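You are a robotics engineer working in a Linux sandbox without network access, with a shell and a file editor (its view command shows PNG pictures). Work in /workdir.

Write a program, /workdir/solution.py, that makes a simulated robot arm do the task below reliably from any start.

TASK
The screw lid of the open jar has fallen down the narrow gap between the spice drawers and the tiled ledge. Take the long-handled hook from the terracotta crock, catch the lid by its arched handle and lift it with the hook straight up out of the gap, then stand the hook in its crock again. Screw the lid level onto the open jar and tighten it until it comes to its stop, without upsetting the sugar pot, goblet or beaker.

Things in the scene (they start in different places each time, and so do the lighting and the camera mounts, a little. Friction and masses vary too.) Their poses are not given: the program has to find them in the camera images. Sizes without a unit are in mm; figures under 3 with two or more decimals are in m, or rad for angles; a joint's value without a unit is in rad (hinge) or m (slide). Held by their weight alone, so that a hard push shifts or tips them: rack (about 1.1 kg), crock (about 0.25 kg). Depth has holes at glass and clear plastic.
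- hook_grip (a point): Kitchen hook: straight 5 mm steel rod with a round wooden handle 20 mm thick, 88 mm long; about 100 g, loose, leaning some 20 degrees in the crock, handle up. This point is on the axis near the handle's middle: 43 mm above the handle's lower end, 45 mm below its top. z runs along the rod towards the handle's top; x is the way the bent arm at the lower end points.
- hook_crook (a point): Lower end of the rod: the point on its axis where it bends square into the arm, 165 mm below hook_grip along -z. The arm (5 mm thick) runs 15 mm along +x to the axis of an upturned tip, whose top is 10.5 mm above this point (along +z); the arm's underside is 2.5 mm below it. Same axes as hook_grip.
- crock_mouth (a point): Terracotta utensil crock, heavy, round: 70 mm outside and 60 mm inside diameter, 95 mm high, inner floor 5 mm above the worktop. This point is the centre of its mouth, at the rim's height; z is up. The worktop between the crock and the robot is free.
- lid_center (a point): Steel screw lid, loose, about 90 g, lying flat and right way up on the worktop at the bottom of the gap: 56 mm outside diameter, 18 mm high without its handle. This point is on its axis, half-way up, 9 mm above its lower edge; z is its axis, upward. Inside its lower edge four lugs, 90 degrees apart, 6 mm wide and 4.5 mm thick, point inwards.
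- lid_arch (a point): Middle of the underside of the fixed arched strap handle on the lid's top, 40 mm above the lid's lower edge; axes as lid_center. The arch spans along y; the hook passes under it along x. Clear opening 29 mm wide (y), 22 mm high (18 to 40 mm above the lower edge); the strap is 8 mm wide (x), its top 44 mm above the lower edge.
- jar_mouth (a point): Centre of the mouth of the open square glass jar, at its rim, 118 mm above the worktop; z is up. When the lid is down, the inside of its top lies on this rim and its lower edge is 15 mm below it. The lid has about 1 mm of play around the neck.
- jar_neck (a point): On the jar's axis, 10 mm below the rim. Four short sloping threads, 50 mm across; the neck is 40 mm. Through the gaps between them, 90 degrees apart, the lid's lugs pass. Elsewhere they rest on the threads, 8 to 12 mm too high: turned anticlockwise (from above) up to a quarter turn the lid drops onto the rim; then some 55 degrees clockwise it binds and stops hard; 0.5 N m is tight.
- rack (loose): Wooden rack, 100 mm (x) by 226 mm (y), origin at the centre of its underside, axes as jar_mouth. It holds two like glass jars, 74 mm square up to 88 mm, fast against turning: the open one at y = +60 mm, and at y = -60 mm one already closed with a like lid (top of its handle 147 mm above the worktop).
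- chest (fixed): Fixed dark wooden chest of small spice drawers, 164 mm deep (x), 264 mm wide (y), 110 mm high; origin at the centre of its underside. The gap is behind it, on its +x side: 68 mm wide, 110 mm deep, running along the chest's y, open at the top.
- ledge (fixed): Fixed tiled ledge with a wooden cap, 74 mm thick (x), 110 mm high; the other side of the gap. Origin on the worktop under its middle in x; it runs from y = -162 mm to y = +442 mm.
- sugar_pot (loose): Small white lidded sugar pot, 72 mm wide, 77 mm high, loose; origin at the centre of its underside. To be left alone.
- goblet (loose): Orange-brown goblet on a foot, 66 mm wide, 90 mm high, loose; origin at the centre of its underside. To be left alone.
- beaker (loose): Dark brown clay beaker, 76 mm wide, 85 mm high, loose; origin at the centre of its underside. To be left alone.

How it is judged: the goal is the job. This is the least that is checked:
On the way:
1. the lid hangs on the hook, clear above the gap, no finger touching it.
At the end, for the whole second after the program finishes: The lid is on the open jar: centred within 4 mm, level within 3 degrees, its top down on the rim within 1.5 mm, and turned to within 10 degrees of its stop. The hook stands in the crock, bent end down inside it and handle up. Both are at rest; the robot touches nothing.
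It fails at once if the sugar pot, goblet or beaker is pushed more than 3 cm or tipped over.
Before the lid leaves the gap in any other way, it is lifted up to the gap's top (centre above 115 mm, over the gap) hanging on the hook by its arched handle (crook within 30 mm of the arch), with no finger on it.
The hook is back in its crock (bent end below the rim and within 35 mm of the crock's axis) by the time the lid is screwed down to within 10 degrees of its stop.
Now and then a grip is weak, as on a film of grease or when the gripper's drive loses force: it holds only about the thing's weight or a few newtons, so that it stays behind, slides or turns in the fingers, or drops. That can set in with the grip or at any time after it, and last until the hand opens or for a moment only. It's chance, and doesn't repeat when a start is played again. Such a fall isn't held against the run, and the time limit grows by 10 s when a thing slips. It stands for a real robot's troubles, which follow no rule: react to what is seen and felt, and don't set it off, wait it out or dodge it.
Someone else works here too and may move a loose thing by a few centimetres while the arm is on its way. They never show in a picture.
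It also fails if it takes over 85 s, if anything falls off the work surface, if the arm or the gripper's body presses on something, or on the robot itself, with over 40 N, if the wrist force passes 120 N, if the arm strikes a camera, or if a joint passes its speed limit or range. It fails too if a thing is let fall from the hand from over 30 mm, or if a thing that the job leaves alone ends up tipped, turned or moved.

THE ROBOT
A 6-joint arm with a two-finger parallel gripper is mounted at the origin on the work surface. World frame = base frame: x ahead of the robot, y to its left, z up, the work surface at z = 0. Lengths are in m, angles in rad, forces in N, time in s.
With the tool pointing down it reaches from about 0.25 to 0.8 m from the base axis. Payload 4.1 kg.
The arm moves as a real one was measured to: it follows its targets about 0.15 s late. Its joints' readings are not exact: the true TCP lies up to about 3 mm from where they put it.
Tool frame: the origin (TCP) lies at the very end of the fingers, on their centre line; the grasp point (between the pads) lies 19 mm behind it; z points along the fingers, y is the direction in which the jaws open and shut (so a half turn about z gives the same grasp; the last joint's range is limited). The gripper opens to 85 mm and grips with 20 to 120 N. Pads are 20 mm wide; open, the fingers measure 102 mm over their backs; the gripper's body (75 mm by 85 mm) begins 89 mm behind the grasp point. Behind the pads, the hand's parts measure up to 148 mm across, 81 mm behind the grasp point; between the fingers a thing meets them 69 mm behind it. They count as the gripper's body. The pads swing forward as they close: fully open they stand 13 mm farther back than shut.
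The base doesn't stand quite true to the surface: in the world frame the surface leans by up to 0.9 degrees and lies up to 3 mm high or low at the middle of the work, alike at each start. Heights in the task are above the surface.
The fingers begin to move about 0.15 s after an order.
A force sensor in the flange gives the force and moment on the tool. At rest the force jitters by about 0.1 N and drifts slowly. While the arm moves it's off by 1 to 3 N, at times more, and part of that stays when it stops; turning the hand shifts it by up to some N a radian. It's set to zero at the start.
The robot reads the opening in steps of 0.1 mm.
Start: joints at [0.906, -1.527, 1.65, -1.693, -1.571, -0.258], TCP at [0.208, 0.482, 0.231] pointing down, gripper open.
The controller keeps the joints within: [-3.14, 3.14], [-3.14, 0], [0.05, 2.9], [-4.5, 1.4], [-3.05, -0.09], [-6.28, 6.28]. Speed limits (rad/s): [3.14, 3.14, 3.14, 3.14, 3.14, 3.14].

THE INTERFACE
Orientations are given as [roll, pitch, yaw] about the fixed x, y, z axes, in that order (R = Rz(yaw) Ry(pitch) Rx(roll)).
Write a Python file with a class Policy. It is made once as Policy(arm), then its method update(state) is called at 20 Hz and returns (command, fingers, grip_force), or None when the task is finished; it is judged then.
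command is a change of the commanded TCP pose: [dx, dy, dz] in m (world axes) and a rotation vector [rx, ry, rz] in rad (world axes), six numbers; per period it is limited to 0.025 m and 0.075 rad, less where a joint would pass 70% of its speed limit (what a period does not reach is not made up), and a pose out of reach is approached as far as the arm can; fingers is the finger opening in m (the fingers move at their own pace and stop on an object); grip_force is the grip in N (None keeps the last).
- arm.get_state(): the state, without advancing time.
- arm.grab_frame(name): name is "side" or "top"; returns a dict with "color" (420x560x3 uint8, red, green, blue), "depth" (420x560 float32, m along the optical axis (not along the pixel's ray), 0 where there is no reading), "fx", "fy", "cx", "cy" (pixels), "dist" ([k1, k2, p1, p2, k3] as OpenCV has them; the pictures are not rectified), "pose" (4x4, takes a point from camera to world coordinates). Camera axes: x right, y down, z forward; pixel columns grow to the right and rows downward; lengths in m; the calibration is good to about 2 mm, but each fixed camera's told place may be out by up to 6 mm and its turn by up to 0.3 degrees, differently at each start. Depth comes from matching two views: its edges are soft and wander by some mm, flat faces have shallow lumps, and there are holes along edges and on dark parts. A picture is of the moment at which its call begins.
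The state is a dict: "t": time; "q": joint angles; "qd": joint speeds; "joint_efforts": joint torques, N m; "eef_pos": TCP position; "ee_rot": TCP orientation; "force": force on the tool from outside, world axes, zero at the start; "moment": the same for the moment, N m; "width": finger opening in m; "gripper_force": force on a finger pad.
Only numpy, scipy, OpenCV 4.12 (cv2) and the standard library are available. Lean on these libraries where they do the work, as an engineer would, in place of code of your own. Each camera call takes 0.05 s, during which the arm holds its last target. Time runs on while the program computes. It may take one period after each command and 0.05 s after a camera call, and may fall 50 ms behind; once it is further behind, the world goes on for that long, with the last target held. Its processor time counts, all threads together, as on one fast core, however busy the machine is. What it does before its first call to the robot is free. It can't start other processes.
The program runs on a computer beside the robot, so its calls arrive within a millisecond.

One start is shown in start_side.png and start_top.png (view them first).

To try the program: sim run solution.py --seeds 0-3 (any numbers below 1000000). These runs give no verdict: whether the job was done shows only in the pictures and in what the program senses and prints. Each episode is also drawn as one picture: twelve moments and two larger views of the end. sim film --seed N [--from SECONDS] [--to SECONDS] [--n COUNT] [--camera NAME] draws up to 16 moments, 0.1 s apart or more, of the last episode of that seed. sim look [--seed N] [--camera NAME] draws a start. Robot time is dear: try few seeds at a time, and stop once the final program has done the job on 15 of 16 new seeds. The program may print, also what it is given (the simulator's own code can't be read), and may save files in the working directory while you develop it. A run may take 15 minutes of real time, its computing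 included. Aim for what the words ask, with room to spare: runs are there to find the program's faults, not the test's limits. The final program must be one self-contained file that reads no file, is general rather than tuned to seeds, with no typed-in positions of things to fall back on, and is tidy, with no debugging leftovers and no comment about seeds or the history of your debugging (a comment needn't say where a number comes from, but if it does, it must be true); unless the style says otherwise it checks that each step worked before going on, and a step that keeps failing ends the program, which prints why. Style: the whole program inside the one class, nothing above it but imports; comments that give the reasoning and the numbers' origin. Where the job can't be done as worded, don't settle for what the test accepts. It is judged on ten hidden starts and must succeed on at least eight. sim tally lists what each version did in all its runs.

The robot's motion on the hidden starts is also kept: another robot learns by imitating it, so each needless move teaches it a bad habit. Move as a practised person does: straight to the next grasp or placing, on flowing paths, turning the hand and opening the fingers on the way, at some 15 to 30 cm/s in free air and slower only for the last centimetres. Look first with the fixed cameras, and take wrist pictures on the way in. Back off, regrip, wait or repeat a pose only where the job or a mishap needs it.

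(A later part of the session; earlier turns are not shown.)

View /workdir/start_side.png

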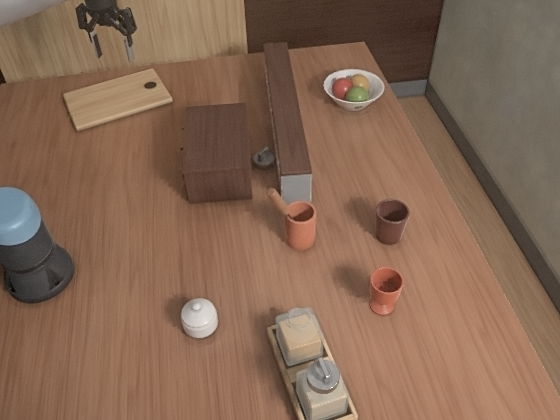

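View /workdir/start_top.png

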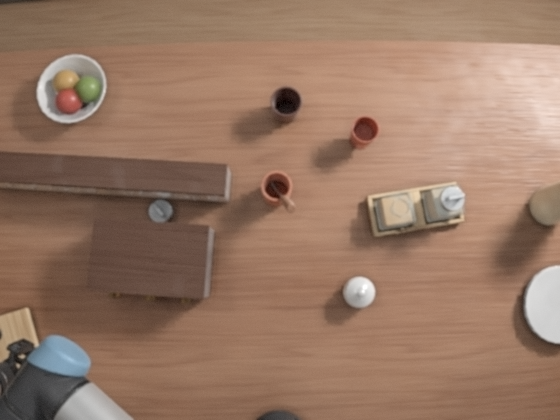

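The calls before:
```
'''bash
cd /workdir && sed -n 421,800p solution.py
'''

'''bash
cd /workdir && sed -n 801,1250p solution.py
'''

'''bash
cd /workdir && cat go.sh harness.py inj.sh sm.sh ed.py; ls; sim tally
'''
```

```text

    def pointing_down(self, yaw):
        return Rot.from_euler("xz", [np.pi, self.nearest(yaw, self.heading(self.goal.R.apply([1, 0, 0])))])

    def lid_at(self, pose):
        return pose.p + pose.R.apply(self.lid_in_hand)

    def move_lid(self, to, time=None, R=None):
        R = self.goal.R if R is None else R
        self.go(to - R.apply(self.lid_in_hand), R, time)

    def grasp_lid(self, if_lost):
        self.zero = self.force, self.moment
        yield from self.grasp("lid", 0.053, if_lost)
        self.lid_in_hand = self.R.inv().apply(self.lid - self.goal.p - self.push() / 16000 * self.UP) * [1, 0, 1]
        self.note("push", self.push())

    def raise_lid(self):
        self.remedy = self.put_lid_back
        yield from self.grasp_lid(self.look_for_lid)
        self.move_lid(self.lid + 0.145 * self.UP, 0.9)
        yield from self.until(left=0.5)
        return self.centre_lid

    def centre_lid(self):
        self.remedy = self.put_lid_back
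        self.move_lid(self.rack + 0.145 * self.UP, R=self.pointing_down(self.facing_camera()))
        yield from self.until(left=0.35)
        before = self.look("side")
        self.fit_rack(before)
        self.note("rack", self.rack, self.rack_yaw)
        self.move_lid(self.rack + 0.125 * self.UP, 0.55)
        yield from self.until()
        self.remedy, self.wound = self.regrip_on_jar, 0.0
        yield from self.wait(0.1)
        view = self.look("side")
        if self.rack_moved(before, view):
            self.remedy = self.back_off_jar
            raise self.Mishap("the rack has been moved")
        error = self.fit_lid_outline(view, self.lid_at(view), jaw=view.R.apply([0, 1, 0])) - self.lid_at(view)
        self.note("held lid", error)
        if np.linalg.norm(error) > 0.008:
            self.remedy = self.put_lid_back
            raise self.Mishap("the lid has shifted in the fingers")
        self.recalibrate(error)
        self.zero = self.force, self.moment
        return self.seat_lid

    def seat_lid(self):
        self.remedy = self.regrip_on_jar
        for offset in ([0, 0, 0], [0, -1, 0], [0, 1, 0], [1, 0, 0], [-1, 0, 0]):
            self.move_lid(self.rack + 0.002 * np.array(offset) + (self.JAR_RIM + 0.003) * self.UP, 0.3)
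            yield from self.until()
            yield from self.press()
            self.note("landed", self.lid_at(self) - self.rack)
            if self.lid_at(self)[2] < self.JAR_RIM - 0.0015:
                return self.find_thread
            self.move_lid(self.lid_at(self) + 0.003 * self.UP, 0.35, Rot.from_euler("z", 0.2) * self.goal.R)
            yield from self.until(left=0.1)
        self.remedy = self.back_off_jar
        raise self.Mishap("the lid does not go over the jar's neck")

    def push(self):
        return (self.force - self.zero[0])[2]

    def comply(self, push, turn=0.0, climb=0.0):
        if self.lid_at(self)[2] < self.LID_DOWN - 0.004:
            raise self.Mishap("the fingers are sliding down the lid")
        sideways = np.cross(self.UP, self.moment - self.zero[1]) / 0.27
        load = np.linalg.norm(sideways) + 1e-9
        give = sideways / load * np.clip(2.5e-5 * (load - 0.8 - 0.06 * abs(self.push())), 0, 0.0002)
        rise = np.clip(2e-5 * (self.push() - push), -0.0003, 0.0005) + climb
        self.nudge(give + rise * self.UP, turn)

    def press(self):
        steady = 0
        while steady < 3:
            touching = self.push() > 2.0
            steady = steady + 1 if touching else 0
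            self.comply(6.0, climb=0.0 if touching else -0.0004)
            yield

    def find_thread(self):
        self.remedy, turned = self.regrip_on_jar, 0.0
        while self.lid_at(self)[2] > self.LID_DOWN + 0.004:
            if turned > 2.0:
                raise self.Mishap("the lid does not drop onto the rim")
            if self.push() < 1.5:
                self.comply(6.0, climb=-0.0008)
            else:
                self.comply(6.0, 0.03, 0.00012)
                turned, self.wound = turned + 0.03, 0.0
            yield
        self.note("dropped", turned, self.lid_at(self) - self.rack)
        yield from self.press()
        self.note("down", self.lid_at(self) - self.rack)
        return self.tighten

    def tighten(self):
        self.remedy, self.grip = self.regrip_on_jar, 80.0
        turned = beyond = 0.0
        while self.torque() < 0.5 and beyond < 0.07:
            if turned > 1.4:
                raise self.Mishap("the lid does not come to its stop")
            rate = min(0.01 + 0.3 * turned, np.interp(self.wound, [0.5, 0.75], [0.04, 0.012]))
            if self.torque() > 0.36:
                rate = 0.007
                beyond += rate
            self.comply(45.0, -rate)
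            turned, self.wound = turned + rate, self.wound + rate
            yield
        self.note("tight", turned, beyond, self.torque(), self.lid_at(self) - self.rack)
        self.goal.R = self.R
        for _ in range(5):
            self.comply(0.0)
            yield
        if self.wound < 0.55:
            self.remedy = self.unjam_lid
            raise self.Mishap("the lid binds too early")
        return self.leave_jar

    def torque(self):
        return (self.moment - self.zero[1])[2]

    def leave_jar(self):
        yield from self.release(0.08)
        self.go(self.goal.p + 0.085 * self.UP, None, 0.7)
        yield from self.until()
        height = self.lid_height(self.look("side"))
        self.note("final height", height)
        if height > self.LID_DOWN + 0.0045:
            raise self.Mishap("the lid is not down on the rim")
        yield from self.wait(0.1)

    # ------------------------------------------------------------------ remedies for the lid

    def back_off_jar(self):
        self.move_lid(self.lid_at(self.goal) + 0.03 * self.UP)
        yield from self.until(left=0.2)
        self.move_lid(self.rack + 0.08 * self.unit(self.spot - self.rack) + 0.15 * self.UP)
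        yield from self.until()
        return self.centre_lid

    def put_lid_back(self):
        if np.linalg.norm((self.lid_at(self.goal) - self.lid)[:2]) > 0.01:
            self.move_lid(self.lid + max(0.02, self.lid_at(self.goal)[2]) * self.UP)
            yield from self.until(left=0.3)
        if self.lid_at(self.goal)[2] > 0.018:
            self.move_lid(self.lid + 0.018 * self.UP)
            yield from self.until()
        yield from self.feel_towards(SimpleNamespace(p=self.lid, R=self.goal.R))
        yield from self.release(0.078)
        self.go(self.lid, None, 0.3)
        yield from self.until()
        return self.raise_lid

    def look_for_lid(self):
        self.remedy = self.look_for_lid
        yield from self.release(0.078)
        self.go(self.goal.p + 0.06 * self.UP)
        yield from self.until()
        view = self.look("side")
        if self.lid_height(view) < self.JAR_RIM + 0.005:
            return self.regrip_on_jar
        seen = self.find_lid(view, self.goal.p, 0.15)
        if not seen:
            yield from self.stand_clear()
            view = self.look("top")
            seen = self.find_lid(view, self.spot, 0.45)
        if not seen:
            raise RuntimeError("the lid has fallen and does not lie the right way up anywhere on the worktop")
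        self.lid = seen[0]
        things = self.points(self.cameras["top"].backdrop, self.lid, 0.09)
        things = things[things[:, 2] > 0.012] - self.lid
        for self.lid_turn in np.radians([0, 30, -30, 60, -60, 90]):
            x, y, _ = abs(self.pointing_down(self.facing_camera() + self.lid_turn).inv().apply(things)).T
            if np.sum((x < 0.022) & (y < np.interp(things[:, 2], [0.03, 0.06], [0.055, 0.078]))) < 5:
                return self.take_lid
        raise RuntimeError("the lid has fallen where the hand has no room to take it")

    def regrip_on_jar(self):
        if self.watch and self.lid_at(self)[2] > self.JAR_RIM:
            self.move_lid(self.rack + self.JAR_RIM * self.UP)
            yield from self.until()
        self.remedy = self.look_for_lid
        yield from self.release(0.078)
        self.go(self.rack + 0.11 * self.UP, self.pointing_down(self.facing_camera()))
        yield from self.until()
        view = self.look("side")
        height = self.lid_height(view)
        self.note("on jar", height)
        if height > self.JAR_RIM + 0.005:
            raise self.Mishap("the lid is not on the jar")
        height = self.LID_DOWN if height < self.LID_DOWN + 0.004 else min(height, self.JAR_RIM)
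        self.lid = self.rack + height * self.UP
        self.go(self.lid, None, 0.3)
        yield from self.until()
        yield from self.wait(0.1)
        self.remedy = self.regrip_on_jar
        yield from self.grasp_lid(self.look_for_lid)
        if height > self.JAR_RIM - 0.003:
            self.move_lid(self.lid + 0.01 * self.UP)
            return self.back_off_jar
        yield from self.press()
        return self.find_thread

    def unjam_lid(self):
        self.watch.trusted = True
        while self.wound > 0:
            self.comply(6.0, 0.03)
            self.wound -= 0.03
            yield
        return self.find_thread

    # ------------------------------------------------------------------ motion

    def sense(self, state):
        back = self.frame_R.inv()
        self.t, self.q = state["t"], state["q"]
        self.p = back.apply(state["eef_pos"] - self.frame_p)
        self.R = back * Rot.from_euler("xyz", state["ee_rot"])
        self.force, self.moment = back.apply(state["force"]), back.apply(state["moment"])
        self.width, self.squeeze = state["width"], state["gripper_force"]

    def recalibrate(self, error):
        self.frame_p = self.frame_p - self.frame_R.apply(error)
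        for pose in (self, self.goal, self.sent):
            pose.p = pose.p + error

    def go(self, p, R=None, time=None):
        R = self.goal.R if R is None else R
        shift, turn = p - self.goal.p, (R * self.goal.R.inv()).as_rotvec()
        least = np.pi / 2 * max(np.linalg.norm(shift) / self.SPEED, np.linalg.norm(turn) / self.TURN_RATE)
        time = max(time or 0.4, least)
        self.moves.append(SimpleNamespace(shift=shift, turn=turn, time=time, left=time))
        self.goal = SimpleNamespace(p=np.array(p), R=R)

    def nudge(self, shift, turn=0.0):
        R = Rot.from_rotvec(turn * self.UP) * self.goal.R
        swing = self.goal.R.apply(self.lid_in_hand) - R.apply(self.lid_in_hand) if turn else 0
        self.goal = SimpleNamespace(p=self.goal.p + shift + swing, R=R)

    def command(self):
        elapsed = np.clip(self.t - self.sent_at, self.PERIOD, 2 * self.PERIOD)
        self.sent_at = self.t
        p, R = self.goal.p, self.goal.R
        for move in reversed(self.moves):
            p, R = p - move.shift, Rot.from_rotvec(-move.turn) * R
        for move in self.moves:
            move.left = max(0.0, move.left - elapsed)
            done = (1 + np.cos(np.pi * move.left / move.time)) / 2
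            p, R = p + done * move.shift, Rot.from_rotvec(done * move.turn) * R
        while self.moves and self.moves[0].left == 0:
            self.moves.pop(0)
        shift, turn = p - self.sent.p, (R * self.sent.R.inv()).as_rotvec()
        far, wide = np.linalg.norm(shift), np.linalg.norm(turn)
        excess = max(1.0, far / 0.024, wide / 0.072, (wide + far / 0.4) / 0.105)
        shift, turn = shift / excess, turn / excess
        self.sent = SimpleNamespace(p=self.sent.p + shift, R=Rot.from_rotvec(turn) * self.sent.R)
        return np.r_[self.frame_R.apply(shift), self.frame_R.apply(turn)]

    def until(self, left=0.0):
        while any(move.left > left + 1e-6 for move in self.moves):
            yield

    def wait(self, time):
        end = self.t + time - 1e-6
        while self.t < end:
            yield

    def halt(self):
        self.moves = []
        self.goal = SimpleNamespace(p=self.p, R=self.R)

    def feel_towards(self, pose):
        free = self.force[2] - self.upthrust()
        self.go(pose.p, pose.R, 0.1 + np.linalg.norm(pose.p - self.goal.p) / 0.03)
        end = self.t + self.moves[-1].time + 0.2
        while self.t < end:
            if self.force[2] - free > 5:
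                self.halt()
                self.goal.p = self.goal.p + 0.0005 * self.UP
                return (yield from self.wait(0.2))
            free += 0.1 * (self.force[2] - free)
            yield

    def nearest(self, angle, now):
        turn = self.wrap(angle - now, np.pi)
        if abs(self.q[5] - turn) > 3.6:
            turn += np.pi * np.sign(self.q[5])
        return now + turn

    def hook_axes(self, spin=None):
        z = self.held.axis
        x = self.unit(self.held.zero - (self.held.zero @ z) * z)
        return Rot.from_matrix(np.c_[x, np.cross(z, x), z]) * Rot.from_euler("z", self.held.spin if spin is None else spin)

    def crook_at(self, pose):
        return pose.p + pose.R.apply(self.held.crook)

    def arm_heading(self):
        return self.heading((self.goal.R * self.hook_axes()).apply([1, 0, 0]))

    def carrying(self, crook, heading, lean=0.0):
        R = Rot.from_euler("yz", [-lean, heading]) * self.hook_axes().inv()
        return SimpleNamespace(p=crook - R.apply(self.held.crook), R=R)

    def carry(self, crook, heading, lean=0.0, time=None):
        pose = self.carrying(crook, heading, lean)
        self.go(pose.p, pose.R, time)

    # ------------------------------------------------------------------ cameras

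    def look(self, name):
        self.sense(self.arm.get_state())
        frame = self.arm.grab_frame(name)
        if name not in self.cameras:
            K = np.array([[frame["fx"], 0, frame["cx"]], [0, frame["fy"], frame["cy"]], [0, 0, 1]])
            flat = cv2.initInverseRectificationMap(K, frame["dist"], None, np.eye(3), frame["depth"].shape[::-1], cv2.CV_32FC2)[0]
            self.cameras[name] = SimpleNamespace(K=K, dist=frame["dist"], pose=frame["pose"].copy(),
                                                 rays=np.dstack([flat, np.ones_like(frame["depth"])]))
        return SimpleNamespace(camera=self.cameras[name], color=frame["color"], depth=frame["depth"],
                               p=self.p, R=self.R, xyz=None)

    def cloud(self, view):
        if view.xyz is None:
            depth = cv2.medianBlur(view.depth, 3)
            step = cv2.morphologyEx(depth, cv2.MORPH_GRADIENT, np.ones((3, 3)))
            view.solid = (depth > 0) & (step < 0.015)
            depth[depth == 0] = 9.0
            view.xyz = cv2.transform(view.camera.rays * depth[..., None], view.camera.pose[:3])
        return view.xyz

    def points(self, view, near, radius, solid=True):
        xyz = self.cloud(view)
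        close = (xyz[..., 0] - near[0]) ** 2 + (xyz[..., 1] - near[1]) ** 2 < radius ** 2
        return xyz[close & view.solid if solid else close].astype(float)

    def project(self, view, points):
        camera = view.camera
        local = (np.reshape(points, (-1, 3)) - camera.pose[:3, 3]) @ camera.pose[:3, :3]
        uv = cv2.projectPoints(local, np.zeros(3), np.zeros(3), camera.K, camera.dist)[0]
        return uv.reshape(np.shape(points)[:-1] + (2,))

    @staticmethod
    def sample(image, uv):
        return cv2.remap(image, uv.astype(np.float32), None, cv2.INTER_LINEAR, borderMode=cv2.BORDER_REPLICATE)

    def survey(self):
        top, side = self.look("top"), self.look("side")
        self.level([top, side])
        self.sense(self.arm.get_state())
        self.goal, self.sent, self.home = (SimpleNamespace(p=self.p, R=self.R) for _ in range(3))
        self.sent_at = self.t
        top.camera.backdrop, side.camera.backdrop = top, side

        self.find_gap(top, side)
        self.crock = self.find_crock(side, self.find_handle_top(top), reach=0.09)
        self.fit_hook([top, side])
        self.lid, self.lid_yaw = self.find_lid(top, self.gap_middle, 0.2, in_gap=True)
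        self.note("crock", self.crock, "lid", self.lid, np.degrees(self.lid_yaw), "off", (self.lid - self.gap_middle) @ self.gap_across)
        self.find_rack(top)
        self.find_spot(top)
        self.note("rack", self.rack, self.rack_yaw, "spot", self.spot, "frame", self.frame_p)

    def level(self, views):
        planes = []
        for view in views:
            points = self.cloud(view)[::4, ::4][view.solid[::4, ::4]].astype(float)
            points = points[(abs(points[:, 2]) < 0.025) & (np.hypot(points[:, 0], points[:, 1]) < 0.9) & (points[:, 0] > 0.15)]
            inliers = points
            for _ in range(4):
                middle, normal = inliers.mean(axis=0), np.linalg.eigh(np.cov(inliers.T))[1][:, 0]
                inliers = points[abs((points - middle) @ normal) < 0.005]
            planes.append((middle, normal * np.sign(normal[2])))
        up = self.unit(sum(normal for _, normal in planes))
        self.frame_R = Rot.from_rotvec(np.cross(self.UP, up))
        levels = []
        for view, (middle, normal) in zip(views, planes):
            pose = view.camera.pose
```

```text
            height = (pose[:3, 3] - middle) @ normal
            pose[:3, :3] = (self.frame_R.inv() * Rot.from_rotvec(np.cross(normal, up))).as_matrix() @ pose[:3, :3]
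            pose[:3, 3] = self.frame_R.inv().apply(pose[:3, 3])
            levels.append(pose[2, 3] - height)
            pose[2, 3] = height
            view.xyz = None
        self.frame_p = up * np.clip(np.mean(levels), -0.003, 0.003)

    def blobs(self, view, mask):
        count, labels, stats, _ = cv2.connectedComponentsWithStats(mask.astype(np.uint8))
        for label in np.argsort(-stats[1:, cv2.CC_STAT_AREA]) + 1:
            x, y, w, h, area = stats[label]
            if area >= 10:
                box = np.s_[y:y + h, x:x + w]
                yield self.cloud(view)[box][labels[box] == label].astype(float)

    def find_handle_top(self, view):
        for blob in self.blobs(view, (self.cloud(view)[..., 2] > 0.16) & (view.depth > 0)):
            middle = np.median(blob, axis=0)
            if blob[:, 2].max() < 0.225 and np.ptp(blob[:, :2], axis=0).max() < 0.06 and 0.25 < np.hypot(*middle[:2]) < 0.8:
                return middle
        raise RuntimeError("the hook's handle is not to be seen")

    def find_crock(self, view, near, reach=0.048):
        wall = self.points(view, near, reach + 0.045)
        wall = wall[(wall[:, 2] > 0.025) & (wall[:, 2] < 0.1), :2]
        trials = near[:2] + np.mgrid[-reach:reach:0.006, -reach:reach:0.006].reshape(2, -1).T
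        votes = np.sum(abs(cdist(trials, wall[::len(wall) // 300 + 1]) - 0.0325) < 0.006, axis=1)
        if votes.max(initial=0) < 20:
            raise RuntimeError("the crock is not to be seen")
        centre = trials[votes.argmax()]
        wall = wall[np.linalg.norm(wall - centre, axis=1) < 0.045]
        return np.r_[least_squares(lambda c: np.linalg.norm(wall - c, axis=1) - 0.0325, centre, loss="cauchy", f_scale=0.004).x, 0.0]

    def handle_points(self, view, solid=True):
        points = self.points(view, self.crock, 0.11, solid)
        local = view.R.inv().apply(points - view.p)
        hand = (local[:, 2] < 0.008) & (np.hypot(local[:, 0], local[:, 1]) < 0.085)
        return points[(points[:, 2] > 0.125) & (points[:, 2] < 0.215) & ~hand]

    def hook_in_crock(self, view):
        self.note("handle points", len(self.handle_points(view, solid=False)))
        return len(self.handle_points(view, solid=False)) > 30

    def newcomers(self, view):
        return cv2.blur((self.cloud(view)[..., 2] > self.cloud(view.camera.backdrop)[..., 2] + 0.009).astype(np.float32), (3, 3)) > 0.7

    def find_fallen_hook(self, views):
        top = views[0]
        xyz = self.cloud(top)
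        wood = self.newcomers(top) & (self.warmth(top.color) > 0.1) & (xyz[..., 2] > 0.008) & (xyz[..., 2] < 0.225)
        for thing, radius in ((self.crock, 0.04), (self.rack, 0.07)):
            wood &= np.hypot(xyz[..., 0] - thing[0], xyz[..., 1] - thing[1]) > radius
        for blob in self.blobs(top, wood):
            middle = blob.mean(axis=0)
            spread, axes = np.linalg.eigh(np.cov(blob.T))
            self.note("blob", len(blob), middle, np.sqrt(spread))
            if 0.018 < np.sqrt(spread[2]) < 0.04 and np.sqrt(spread[1]) < 0.01:
                break
        else:
            raise RuntimeError("the hook has fallen and is not to be seen")
        axis = axes[:, 2] * np.sign(axes[2, 2])
        if axis[2] < 0.35:
            ends = middle + np.multiply.outer(np.outer([1, -1], np.linspace(0.06, 0.14, 30)), axis)
            rod = self.sample(self.warmth(top.camera.backdrop.color) - self.warmth(top.color), self.project(top, ends))
            self.note("rod", rod.mean(axis=1))
            axis = self.unit(axis * [1, 1, 0]) * np.sign(rod[1].mean() - rod[0].mean())
            in_gap = abs((middle - self.gap_middle) @ self.gap_across) < 0.034 and abs((middle - self.gap_middle) @ self.gap_along) < 0.15
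            if in_gap and middle[2] < 0.08:
                raise RuntimeError("the hook has fallen flat into the gap, where the fingers cannot reach")
            middle[2] = 0.01 + self.WALL * (middle[2] > 0.08)
        else:
            middle -= 0.005 * self.UP
        self.axis, self.crook = axis, middle - 0.166 * axis

        things = np.vstack([self.points(view, middle, 0.35)[::3] for view in views])
        things = things[np.linalg.norm(np.cross(things - middle, axis), axis=1) > 0.02]
        for self.tilt in np.minimum(np.arccos(axis[2]), [0.75, 0.55, 0.35]):
            tcp, R = self.hook_grasp(self.tilt)
            x, y, z = abs(R.inv().apply(things[things[:, 2] > tcp[2] + 0.01] - tcp) - [0, 0, -0.15]).T
            struck = (z < 0.15) & (x < np.interp(z, [0.05, 0.07], [0.045, 0.022])) & (y < np.interp(z, [0.11, 0.15], [0.07, 0.035]))
            self.note("fallen", middle, axis, self.tilt, struck.sum())
            if struck.sum() < 5:
                return
        raise RuntimeError("the hook has fallen where the hand has no room to take it")

    def fit_hook(self, views):
        cores = []
        for view in views:
            skin = self.handle_points(view)
            rays = skin - view.camera.pose[:3, 3]
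            cores.append(skin + 0.007 * rays / np.linalg.norm(rays, axis=1, keepdims=True))
        core = np.vstack(cores)

        def line(x):
            rim = self.crock + 0.0273 * self.ray(x[0]) + self.CROCK_RIM * self.UP
            return rim, np.sin(x[1]) * self.ray(x[0]) + np.cos(x[1]) * self.UP

        def misfit(x):
            rim, axis = line(x)
            return np.cross(core - rim, axis).ravel()

        start = [self.heading(np.median(core, axis=0) - self.crock), 0.35]
        rim, self.axis = line(least_squares(misfit, start, loss="soft_l1", f_scale=0.005).x)
        self.crook = rim - self.axis * (self.CROCK_RIM - self.CROCK_FLOOR - self.ROD) / self.axis[2]
        self.note("hook", np.degrees([self.heading(self.axis), np.arccos(self.axis[2])]), self.crook - self.crock)

    def find_gap(self, top, side):
        faces = self.blobs(top, (abs(self.cloud(top)[..., 2] - self.WALL) < 0.008) & top.solid)
        boxes = []
        for _, face in zip(range(2), faces):
            corners = cv2.boxPoints(cv2.minAreaRect(face[:, :2].astype(np.float32)))
            short, long = sorted(np.diff(corners[:3], axis=0), key=np.linalg.norm)
            boxes.append((np.linalg.norm(short), np.r_[corners.mean(axis=0), 0.0], self.heading(long) + np.pi / 2))
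        (_, ledge, yaw), (_, guess, _) = sorted(boxes, key=lambda box: box[0])
        yaw += np.pi * ((ledge - guess) @ self.ray(yaw) < 0)
        from_top, _ = self.fit_chest(top, guess, yaw)
        from_side, yaw = self.fit_chest(side, guess, yaw)
        chest = (from_top + from_side) / 2
        self.note("chest", chest, from_side - from_top)
        for view, seen in ((top, from_top), (side, from_side)):
            view.camera.pose[:3, 3] += chest - seen
            view.xyz = None
        self.gap_across, self.gap_along = self.ray(yaw), self.ray(yaw + np.pi / 2)
        self.gap_middle = chest + (0.082 + 0.034) * self.gap_across

    def fit_chest(self, view, centre, yaw):
        for reach in (7.0, 2.5, 1.5):
            face = np.array([centre + x * self.ray(yaw) + y * self.ray(yaw + np.pi / 2) + self.WALL * self.UP
                             for x in (-0.082, 0.082) for y in (-0.132, 0.132)])
            points, normals = (part[::3] for part in self.contour(view, face))
            step, _ = self.fit_edges(view, points, normals, [*np.eye(3)[:2], np.cross(self.UP, points - centre)], reach)
            centre, yaw = centre + np.r_[step[:2], 0.0], yaw + step[2]
        return centre, yaw

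    def find_spot(self, view):
        wanted = self.crock * (1 - 0.2 / np.linalg.norm(self.crock))
        things = self.points(view, wanted, 0.25)
        things = things[things[:, 2] > 0.015, :2][::4]
        steps = np.mgrid[-0.06:0.061:0.01, -0.06:0.061:0.01].reshape(2, -1).T
        room = cdist(wanted[:2] + steps, things).min(axis=1, initial=0.1)
        self.spot = wanted + np.r_[steps[np.argmax(room - 0.2 * np.linalg.norm(steps, axis=1))], 0.0]

    # ------------------------------------------------------------------ the lid

    @staticmethod
    def warmth(color):
        red, blue = color[..., 0] + np.float32(8), color[..., 2] + np.float32(8)
        return (red - blue) / (red + blue)

    def find_lid(self, view, near, radius, in_gap=False):
        xyz = self.cloud(view)
        mask = (xyz[..., 2] > 0.010) & (xyz[..., 2] < 0.05)
        mask &= np.hypot(xyz[..., 0] - near[0], xyz[..., 1] - near[1]) < radius
        mask &= abs((xyz - self.gap_middle) @ self.gap_across) < 0.024 if in_gap else self.newcomers(view)
        mask = cv2.morphologyEx((mask & (self.warmth(view.color) < 0.1)).astype(np.uint8), cv2.MORPH_OPEN, np.ones((3, 3)))
        blob = next(self.blobs(view, mask), None)
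        if blob is None or len(blob) < 80:
            return None
        centre = self.fit_lid_top(view, blob.mean(axis=0) * [1, 1, 0])
        return centre, self.fit_arch(view, centre)

    def fit_arch(self, view, centre):
        height = self.cloud(view)[..., 2]
        clear = cv2.erode(((height < 0.055) & (height > -0.02)).astype(np.float32), np.ones((5, 5)))
        yaws = np.radians(np.arange(0, 180, 3))
        across, along = self.ray(yaws)[:, None, None], self.ray(yaws + np.pi / 2)[:, None, None]
        s = np.linspace(-0.016, 0.016, 13)[:, None]
        sides = np.array([0, -0.009, 0.009])[:, None, None]
        uv = self.project(view, centre + 0.043 * self.UP + s * along + sides * across)
        shifts = np.mgrid[-2:3, -2:3].reshape(2, -1).T
        uv = uv + shifts[:, None, None, None]
        z, ok = (self.sample(image, uv.reshape(len(shifts), -1, 2)).reshape(uv.shape[:-1]) for image in (np.clip(height, 0.012, 0.055), clear))
        ridge = (z[:, :, 0] - (z[:, :, 1] + z[:, :, 2]) / 2) * ok[:, :, 0]
        score = ridge.mean(axis=2).max(axis=0)
        weight = np.maximum(score - 0.85 * score.max(), 0)
        return np.angle(weight @ np.exp(2j * yaws)) / 2

    def in_sight(self, view, points):
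        eye = view.camera.pose[:3, 3]
        seen = np.ones(len(points), bool)
        uv = self.project(view, points)
        nearest = cv2.erode(np.where(view.depth > 0, view.depth, np.float32(9)), np.ones((5, 5)))
        return self.sample(nearest, uv[None])[0] > (points - eye) @ view.camera.pose[:3, 2] - 0.045

    def fit_lid_top(self, view, centre):
        ring = self.ray(np.linspace(0, 2 * np.pi, 48, endpoint=False))
        steps = np.arange(-0.008, 0.0081, 0.0005)
        warmth = self.warmth(view.color)
        for _ in range(3):
            top = centre + self.LID_TOP * self.UP
            rim = top + self.LID_RADIUS * ring
            seen = self.in_sight(view, rim)
            out = ring[seen]
            if len(out) < 12:
                break
            profile = self.sample(warmth, self.project(view, top + (self.LID_RADIUS + steps)[:, None] * out[:, None]))
            rise = profile[:, 8:] - profile[:, :-8]
            weight = np.maximum(rise - 0.7 * abs(rise.max(axis=1, keepdims=True)), 0) + 1e-9
            edge = weight @ steps[4:-4] / weight.sum(axis=1)
            fit = least_squares(lambda x: np.r_[out[:, :2] @ x[:2] + x[2] - edge, 2 * x[2]], np.zeros(3), loss="cauchy", f_scale=0.001)
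            centre = centre + np.r_[fit.x[:2], 0.0]
        self.note("lid top", len(out), fit.x, np.median(abs(fit.fun)))
        return centre

    # ------------------------------------------------------------------ the hook in the hand

    def novelty(self, view, uv):
        ratio = np.log((self.sample(view.color, uv) + np.float32(8)) / (self.sample(view.camera.backdrop.color, uv) + np.float32(8)))
        ratio = np.clip(128 + 200 * ratio, 0, 255).astype(np.uint8)
        ratio = (ratio.astype(np.float32) - cv2.medianBlur(ratio, 25)) / 200
        change = np.tanh(np.hypot(ratio.mean(axis=2), 1.5 * (ratio[..., 0] - ratio[..., 2])) / 0.15)
        in_front = ((view.depth == 0) | (view.depth < view.camera.backdrop.depth - 0.012)).astype(np.float32)
        in_front = np.minimum(1, 2 * cv2.GaussianBlur(self.sample(in_front, uv), (0, 0), 3))
        return (change + 0.25) * in_front

    def sight_hook(self, view):
        held = self.held
        crook, axis = self.crook_at(view), view.R.apply(held.axis)
        foot, head = self.project(view, np.array([crook, crook + 0.05 * axis]))
        down = self.unit(foot - head)
        axes = np.array([[down[1], -down[0]], down])

        def grid(margin):
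            return np.dstack(np.meshgrid(np.arange(-11 - margin, 11.1 + margin, 0.5), np.arange(-20 - margin, 10.1 + margin, 0.5)))

        patch, cell = self.novelty(view, foot + grid(self.SEARCH) @ axes), grid(0)
        arms = (view.R * self.hook_axes(self.SPINS)).apply([0.015, 0, 0])
        bends = (self.project(view, crook + np.stack([arms, arms + 0.008 * axis], axis=1)) - foot) @ axes.T
        matches = []
        for elbow, tip in bends:
            shape = np.zeros(np.multiply(cell.shape[:2], 4), np.uint8)
            line = (np.array([[0, -25], [0, 0], elbow, tip]) - cell[0, 0]) * 8 + 1.5
            cv2.polylines(shape, [line.round().astype(np.int32)], False, 255, 20)
            shape = cv2.resize(shape, cell.shape[1::-1], interpolation=cv2.INTER_AREA).astype(np.float32)
            matches.append(cv2.matchTemplate(patch, cv2.GaussianBlur(shape, (0, 0), 1.5), cv2.TM_CCOEFF_NORMED))
        self.debug = patch
        held.sightings.append(SimpleNamespace(camera=view.camera, p=view.p - held.shift, R=view.R, foot=foot, axes=axes, matches=np.array(matches)))
        return self.solve_hook()

    def solve_hook(self):
        held = self.held
        fits = sum(seen.matches.max(axis=(1, 2)) for seen in held.sightings) + 0.08 * np.cos(self.SPINS)
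        best = np.argmax(fits)
        held.spin = self.SPINS[best]

        ranges = np.arange(-0.009, 0.0091, 0.00075), np.arange(-0.014, 0.0141, 0.001), np.arange(-0.015, 0.0151, 0.001)
        trials = np.stack(np.meshgrid(*ranges, indexing="ij"), axis=-1)
        score = -0.5 * np.sum((trials / [0.003, 0.004, 0.006]) ** 2, axis=-1)
        for seen in held.sightings:
            crook = seen.p + seen.R.apply(held.base)
            uv = self.project(seen, crook + 1e-3 * np.array([[0, 0, 0], [1, 0, 0], [0, 1, 0], seen.R.apply(held.swing)]))
            cell = ((uv[0] - seen.foot + trials @ (uv[1:] - uv[0]) * 1e3) @ seen.axes.T + self.SEARCH) * 2
            match = self.sample(seen.matches[best], cell.reshape(len(cell), -1, 2)).reshape(score.shape)
            score += 25 * match
        weight = np.exp(score - score.max())
        weight /= weight.sum()
        dx, dy, swing = np.tensordot(weight, trials, 3)
        held.crook = held.base + swing * held.swing
        held.axis = self.unit(np.array([0, 0, -0.019]) - held.crook)
        shift = np.array([dx, dy, 0.0])
        self.recalibrate(shift - held.shift)
        held.shift = shift
        self.note("hook seen", np.array([dx, dy, swing]) * 1e3, "spin %.0f (%.0f)" % (np.degrees(held.spin), np.degrees(self.SPINS[seen.matches.max(axis=(1, 2)).argmax()])),
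                  "match %.2f of %.2f" % (np.sum(weight * match), seen.matches.max()))
        return np.sum(weight * match)

    def find_hook_in_hand(self, view):
        pads = np.array([0, 0, -0.019])
        corner = self.project(view, view.p) - [70, 0]
        patch = self.novelty(view, corner + np.dstack(np.meshgrid(np.arange(0, 140, 0.5), np.arange(0, 110, 0.5))))
        turns, offsets = (grid.ravel() for grid in np.meshgrid(np.arange(-0.6, 0.6, 0.01), np.arange(-0.008, 0.0081, 0.004)))
        downs = np.c_[np.sin(turns), 0 * turns, np.cos(turns)]
        lengths = np.arange(0.05, 0.26, 0.002)
        rods = pads + offsets[:, None, None] * [1, 0, 0] + lengths[:, None] * downs[:, None]
        seen = self.sample(patch, 2 * (self.project(view, view.p + rods @ view.R.as_matrix().T) - corner))
        score = np.cumsum(seen - 0.35, axis=1) * ((lengths > 0.135) & (lengths < 0.225))
        line, end = np.unravel_index(score.argmax(), score.shape)
        self.note("in hand", turns[line], offsets[line], lengths[end], score.max() / end)
        if score.max() < 0.1 * end:
            raise RuntimeError("the hook is in the fingers, but is not to be seen")
        self.held.axis, self.held.crook = -downs[line], rods[line, end] - 0.005 * downs[line]

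    # ------------------------------------------------------------------ the jars

    def cylinder(self, radius, low, high):
        ring = radius * self.ray(np.linspace(0, 2 * np.pi, 32, endpoint=False))
        return np.vstack([ring + low * self.UP, ring + high * self.UP])

    def rack_solids(self, origin, yaw):
        body = np.array([[x * a, y * b, z] for x in (-1, 1) for y in (-1, 1) for z in (0.012, 0.083) for a, b in ((0.037, 0.034), (0.034, 0.037))])
        behind = [0, -0.12, 0]
        solids = body, self.cylinder(0.02, 0.09, self.JAR_RIM), body + behind, self.cylinder(self.LID_RADIUS, 0.103, 0.121) + behind
        turn = Rot.from_euler("z", yaw).as_matrix()
        return [solid @ turn.T + origin for solid in solids]

    def outline(self, view, solid):
        uv = self.project(view, solid)
        order = cv2.convexHull(uv.astype(np.float32), returnPoints=False)[:, 0]
        sides = np.roll(uv[order], -1, axis=0) - uv[order]
        lengths = np.linalg.norm(sides, axis=1)
        return order, uv[order], sides[:, ::-1] * [1, -1] / lengths[:, None], lengths

    def outside(self, view, solid, uv):
        _, corners, normals, _ = self.outline(view, solid)
        return (uv @ normals.T - np.sum(normals * corners, axis=1)).max(axis=1)

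    def contour(self, view, solid):
        order, _, normals, lengths = self.outline(view, solid)
        ends = np.r_[0, np.cumsum(lengths)]
        along = np.arange(0.5, ends[-1], 1.0)
        loop = solid[np.r_[order, order[0]]]
        return np.column_stack([np.interp(along, ends, axis) for axis in loop.T]), normals[np.searchsorted(ends, along) - 1]

    def edge_offsets(self, view, points, normals, reach):
        steps = np.arange(-reach - 0.75, reach + 0.76, 0.25)
        color = self.sample(view.color.astype(np.float32), self.project(view, points)[:, None] + steps[:, None] * normals[:, None])
        profile = np.dstack([color @ [0.3, 0.59, 0.11] / 120, 2.5 * self.warmth(color)])
        rise = np.linalg.norm(profile[:, 6:] - profile[:, :-6], axis=2)
        weight = np.maximum(rise - 0.7 * rise.max(axis=1, keepdims=True), 0) + 1e-9
        return weight @ steps[3:-3] / weight.sum(axis=1)

    def fit_edges(self, view, points, normals, motions, reach):
        uv = self.project(view, points)
        slopes = np.column_stack([np.sum((self.project(view, points + 1e-3 * motion) - uv) * normals, axis=1) * 1e3 for motion in motions] + [np.ones(len(uv))])
        offsets = self.edge_offsets(view, points, normals, reach)
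        fit = least_squares(lambda x: slopes @ x - offsets, np.zeros(len(motions) + 1), jac=lambda x: slopes.copy(), loss="cauchy", f_scale=0.4, x_scale="jac")
        self.note("   edges", fit.x * 1e3, len(uv), np.mean(abs(fit.fun) < 0.6))
        return fit.x[:-1], np.mean(abs(fit.fun) < 0.6)

    def find_rack(self, view):
        xyz = self.cloud(view)
        glass = cv2.morphologyEx((view.depth == 0).astype(np.uint8), cv2.MORPH_OPEN, np.ones((9, 9)))
        count, labels, stats, middles = cv2.connectedComponentsWithStats(glass)
        rays = self.sample(view.camera.rays, middles[None, 1:])[0] @ view.camera.pose[:3, :3].T
        eye = view.camera.pose[:3, 3]
        jars = eye + rays * (0.05 - eye[2]) / rays[:, 2:]
        lids = [np.median(blob, axis=0) for blob in self.blobs(view, (abs(xyz[..., 2] - 0.122) < 0.008) & view.solid & (self.warmth(view.color) < 0.1)) if len(blob) > 100]
        pairs = [(area, jar, lid) for area, jar in zip(stats[1:, cv2.CC_STAT_AREA], jars) for lid in lids if abs(np.linalg.norm((jar - lid)[:2]) - 0.12) < 0.02]
        if not pairs:
            raise RuntimeError("the jars are not to be seen")
        _, jar, lid = max(pairs, key=lambda pair: pair[0])
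        self.rack, self.rack_yaw = jar * [1, 1, 0], self.heading(jar - lid) - np.pi / 2

    def fit_rack(self, view):
        glass = cv2.morphologyEx((view.depth == 0).astype(np.uint8), cv2.MORPH_OPEN, np.ones((5, 5)))
        middle = self.project(view, self.rack - 0.06 * self.ray(self.rack_yaw + np.pi / 2) + 0.06 * self.UP)
        rims = [rim[:, 0] for rim in cv2.findContours(glass, cv2.RETR_LIST, cv2.CHAIN_APPROX_NONE)[0]
                if len(rim) > 60 and np.linalg.norm(rim[:, 0].mean(axis=0) - middle) < 70]
        rim = np.vstack(rims)[::2]
        rim = rim[rim[:, 1] < glass.shape[0] - 1]

        def misfit(x):
            *glassy, lid = (self.outside(view, solid, rim) for solid in self.rack_solids(np.r_[x[:2], 0.0], x[2]))
            return np.maximum(np.min(glassy, axis=0), -lid) + 0.5

        x = np.r_[self.rack[:2], self.rack_yaw]
        for scale in (5.0, 1.0):
            x = least_squares(misfit, x, loss="cauchy", f_scale=scale, x_scale=[1, 1, 10], xtol=1e-4, max_nfev=12).x
        self.note("   holes", x)
        for reach in (2.5, 1.5):
            origin = np.r_[x[:2], 0.0]
            body, neck, _, lid = self.rack_solids(origin, x[2])
            points, normals = [], []
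            for solid, other in ((body, neck), (neck, body), (lid, body)):
                p, n = self.contour(view, solid)
                uv = self.project(view, p)
                keep = (self.outside(view, other, uv) > 1.5) & (uv[:, 1] < glass.shape[0] - 4)
                if solid is lid:
                    keep &= n[:, 1] > -0.4
                else:
                    keep &= (p[:, 2] > 0.05) & (uv[:, 1] < self.project(view, origin + 0.083 * self.UP)[1])
                points.append(p[keep])
                normals.append(n[keep])
            points, normals = np.vstack(points), np.vstack(normals)
            step, _ = self.fit_edges(view, points, normals, [*np.eye(3)[:2], np.cross(self.UP, points - origin)], reach)
            x = x + step
        self.rack, self.rack_yaw = np.r_[x[:2], 0.0], x[2]

    def fit_lid_outline(self, view, centre, jaw=np.zeros(3), motions=np.eye(3)[:2]):
        for reach in (3.5, 2.0, 1.5):
            points, normals = self.contour(view, self.cylinder(self.LID_RADIUS, 0, self.LID_TOP) + centre)
            keep = abs((points - centre) @ jaw) < 0.024
            step, _ = self.fit_edges(view, points[keep], normals[keep], motions, reach)
            centre = centre + step @ motions
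        return centre

    def rack_moved(self, before, view):
        jar = self.rack - 0.12 * self.ray(self.rack_yaw + np.pi / 2)
        uv = self.project(view, jar + np.mgrid[-0.05:0.05:0.002, -0.03:0.03:0.002, 0.09:0.1][..., 0].T)
        change = abs(self.sample(self.warmth(view.color), uv) - self.sample(self.warmth(before.color), uv))
        self.note("rack change", np.mean(change > 0.06))
        return np.mean(change > 0.06) > 0.08

    def lid_height(self, view):
        top = self.points(view, self.rack, 0.026)[:, 2]
        top = top[(top > 0.11) & (top < 0.15)]
        return np.percentile(top, 35) - self.LID_TOP if len(top) > 100 else np.inf

    # ------------------------------------------------------------------ small geometry

    @staticmethod
    def unit(vector):
        return vector / np.linalg.norm(vector)

    @staticmethod
    def ray(angle):
        return np.stack([np.cos(angle), np.sin(angle), np.zeros_like(angle)], axis=-1)

    @staticmethod
    def heading(vector):
        return np.arctan2(vector[1], vector[0])

    @staticmethod
    def wrap(angle, period=2 * np.pi):
        return (angle + period / 2) % period - period / 2
```

```text
#!/bin/bash
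cd /workdir; cat solution.py harness.py $2 > dev.py; sim run dev.py --seeds $1 > last.txt 2>&1
python3 - <<'P'
import re,os
seed=None
for l in open('last.txt'):
    m=re.match(r'seed (\d+):',l)
    if m: seed=m[1]
    m=re.search(r'TAG (\d+)',l)
    if m:
        for e in('pkl','txt'): os.replace('data/r%s.%s'%(m[1],e),'data/s%s.%s'%(seed,e))
    elif 'printed:' not in l: print(l.rstrip().replace('(forces smoothed over 0.04 s; joint_speed as a share of its limit)',''))
P

import pickle, time as _time
np.set_printoptions(precision=4, suppress=True, linewidth=200)
Base = Policy
class Policy(Base):
    def __init__(self, arm):
        super().__init__(arm)
        self.log, self.frames, self.notes, self.dbg = [], [], [], []
    def note(self, *a):
        self.notes.append(' '.join(['%5.2f' % self.t] + [('%.4f' % x if isinstance(x, float) else str(x)) for x in a]))
    def look(self, name):
        v = super().look(name)
        if len(self.frames) < 36: self.frames.append(dict(name=name, t=self.t, color=v.color, depth=v.depth, p=v.p, R=v.R))
        return v
    def update(self, state):
        try:
            out = super().update(state)
        except Exception:
            import traceback; print(traceback.format_exc()); out = None
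        self.log.append(dict(state, p=self.p, R=self.R, sent=self.sent.p, opening=self.opening))
        if out is None or (state['t'] > 84.5 and not hasattr(self, 'saved')):
            self.saved = 1
            tag = '%05d' % (int(self.cameras['top'].K[0, 0] + self.frames[0]['color'].sum()) % 100000)
            keep = {k: v for k, v in self.__dict__.items() if k not in ('arm', 'job', 'watch', 'hit') and not callable(v)}
            pickle.dump(keep, open('/workdir/data/r%s.pkl' % tag, 'wb'))
            open('/workdir/data/r%s.txt' % tag, 'w').write('\n'.join(self.notes) + '\n')
            print('TAG', tag)
        return out
echo "$2" > inj.json; ./go.sh $1 inj.py | grep -v drawn; egrep "STEP|rest|in hand|on jar|fallen|blob|rod |settle|final|tight |landed" data/s$1.txt | sed 's/STEP //' | cut -c1-120 | tr '\n' '|'; echo; cp $(ls -t pics/film_*_$1.png | head -1) f.png
for s in "$@"; do echo "== $s"; egrep "hangs|on table|held lid|landed|dropped|down \[|tight |height|by depth|lid side" data/s$s.txt | cut -c7-70 | tr '\n' '|'; echo; grep "hook seen" data/s$s.txt | sed 's/.*spin \(-*[0-9]*\) .*match \([^ ]*\).*/\1:\2/' | tr '\n' ' '; echo; done
import re
def sub(name,new,f='solution.py'):
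    s=open(f).read()
    m=re.search(r'^    def %s\(.*?(?=^    (?:def |@|# -----)|\Z)'%name,s,re.S|re.M)
    assert m,name
    open(f,'w').write(s[:m.start()]+(new.strip('\n')+'\n\n' if new else '')+s[m.end():])
def rep(a,b,f='solution.py'):
    s=open(f).read();assert s.count(a)==1,(s.count(a),a);open(f,'w').write(s.replace(a,b))
cap.py
data
dev.py
e1.py
ed.py
f.png
fr.py
go.sh
h.png
harness.py
hk.py
inj.json
inj.py
inj.sh
last.txt
m_side.png
m_top.png
o.png
o1.png
off.py
p.png
p0.png
pics
pl.py
rk.py
sm.sh
solution.py
start_side.png
start_top.png
tb.py
u.py
v.py
v1.py
v2.py
version 1, cap.py: 1 runs, on seeds 0; peak wrist force 0 N, highest fall 0 mm, largest shift of a thing to be left alone 0 mm
version 2, cap.py: 7 runs, on seeds 1-7; peak wrist force 0 N, highest fall 0 mm, largest shift of a thing to be left alone 0 mm
version 3, e1.py: 2 runs, on seeds 0,7; peak wrist force 4 N, highest fall 0 mm, largest shift of a thing to be left alone 0 mm
version 4, dev.py: 1 runs, on seeds 0; peak wrist force 25 N, highest fall 3 mm, largest shift of a thing to be left alone 0 mm
version 5, dev.py: 4 runs, on seeds 1-4; peak wrist force 32 N, highest fall 3 mm, largest shift of a thing to be left alone 0 mm
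version 6, dev.py: 6 runs, on seeds 0-5; peak wrist force 33 N, highest fall 3 mm, largest shift of a thing to be left alone 0 mm
version 7, dev.py: 1 runs, on seeds 5; peak wrist force 47 N, highest fall 3 mm, largest shift of a thing to be left alone 0 mm
version 8, dev.py: 12 runs, on seeds 6-17; peak wrist force 48 N, highest fall 3 mm, largest shift of a thing to be left alone 0 mm
version 9, dev.py: 3 runs, on seeds 4,10,15; peak wrist force 47 N, highest fall 3 mm, largest shift of a thing to be left alone 0 mm
The program as it stands hasn't run.
```

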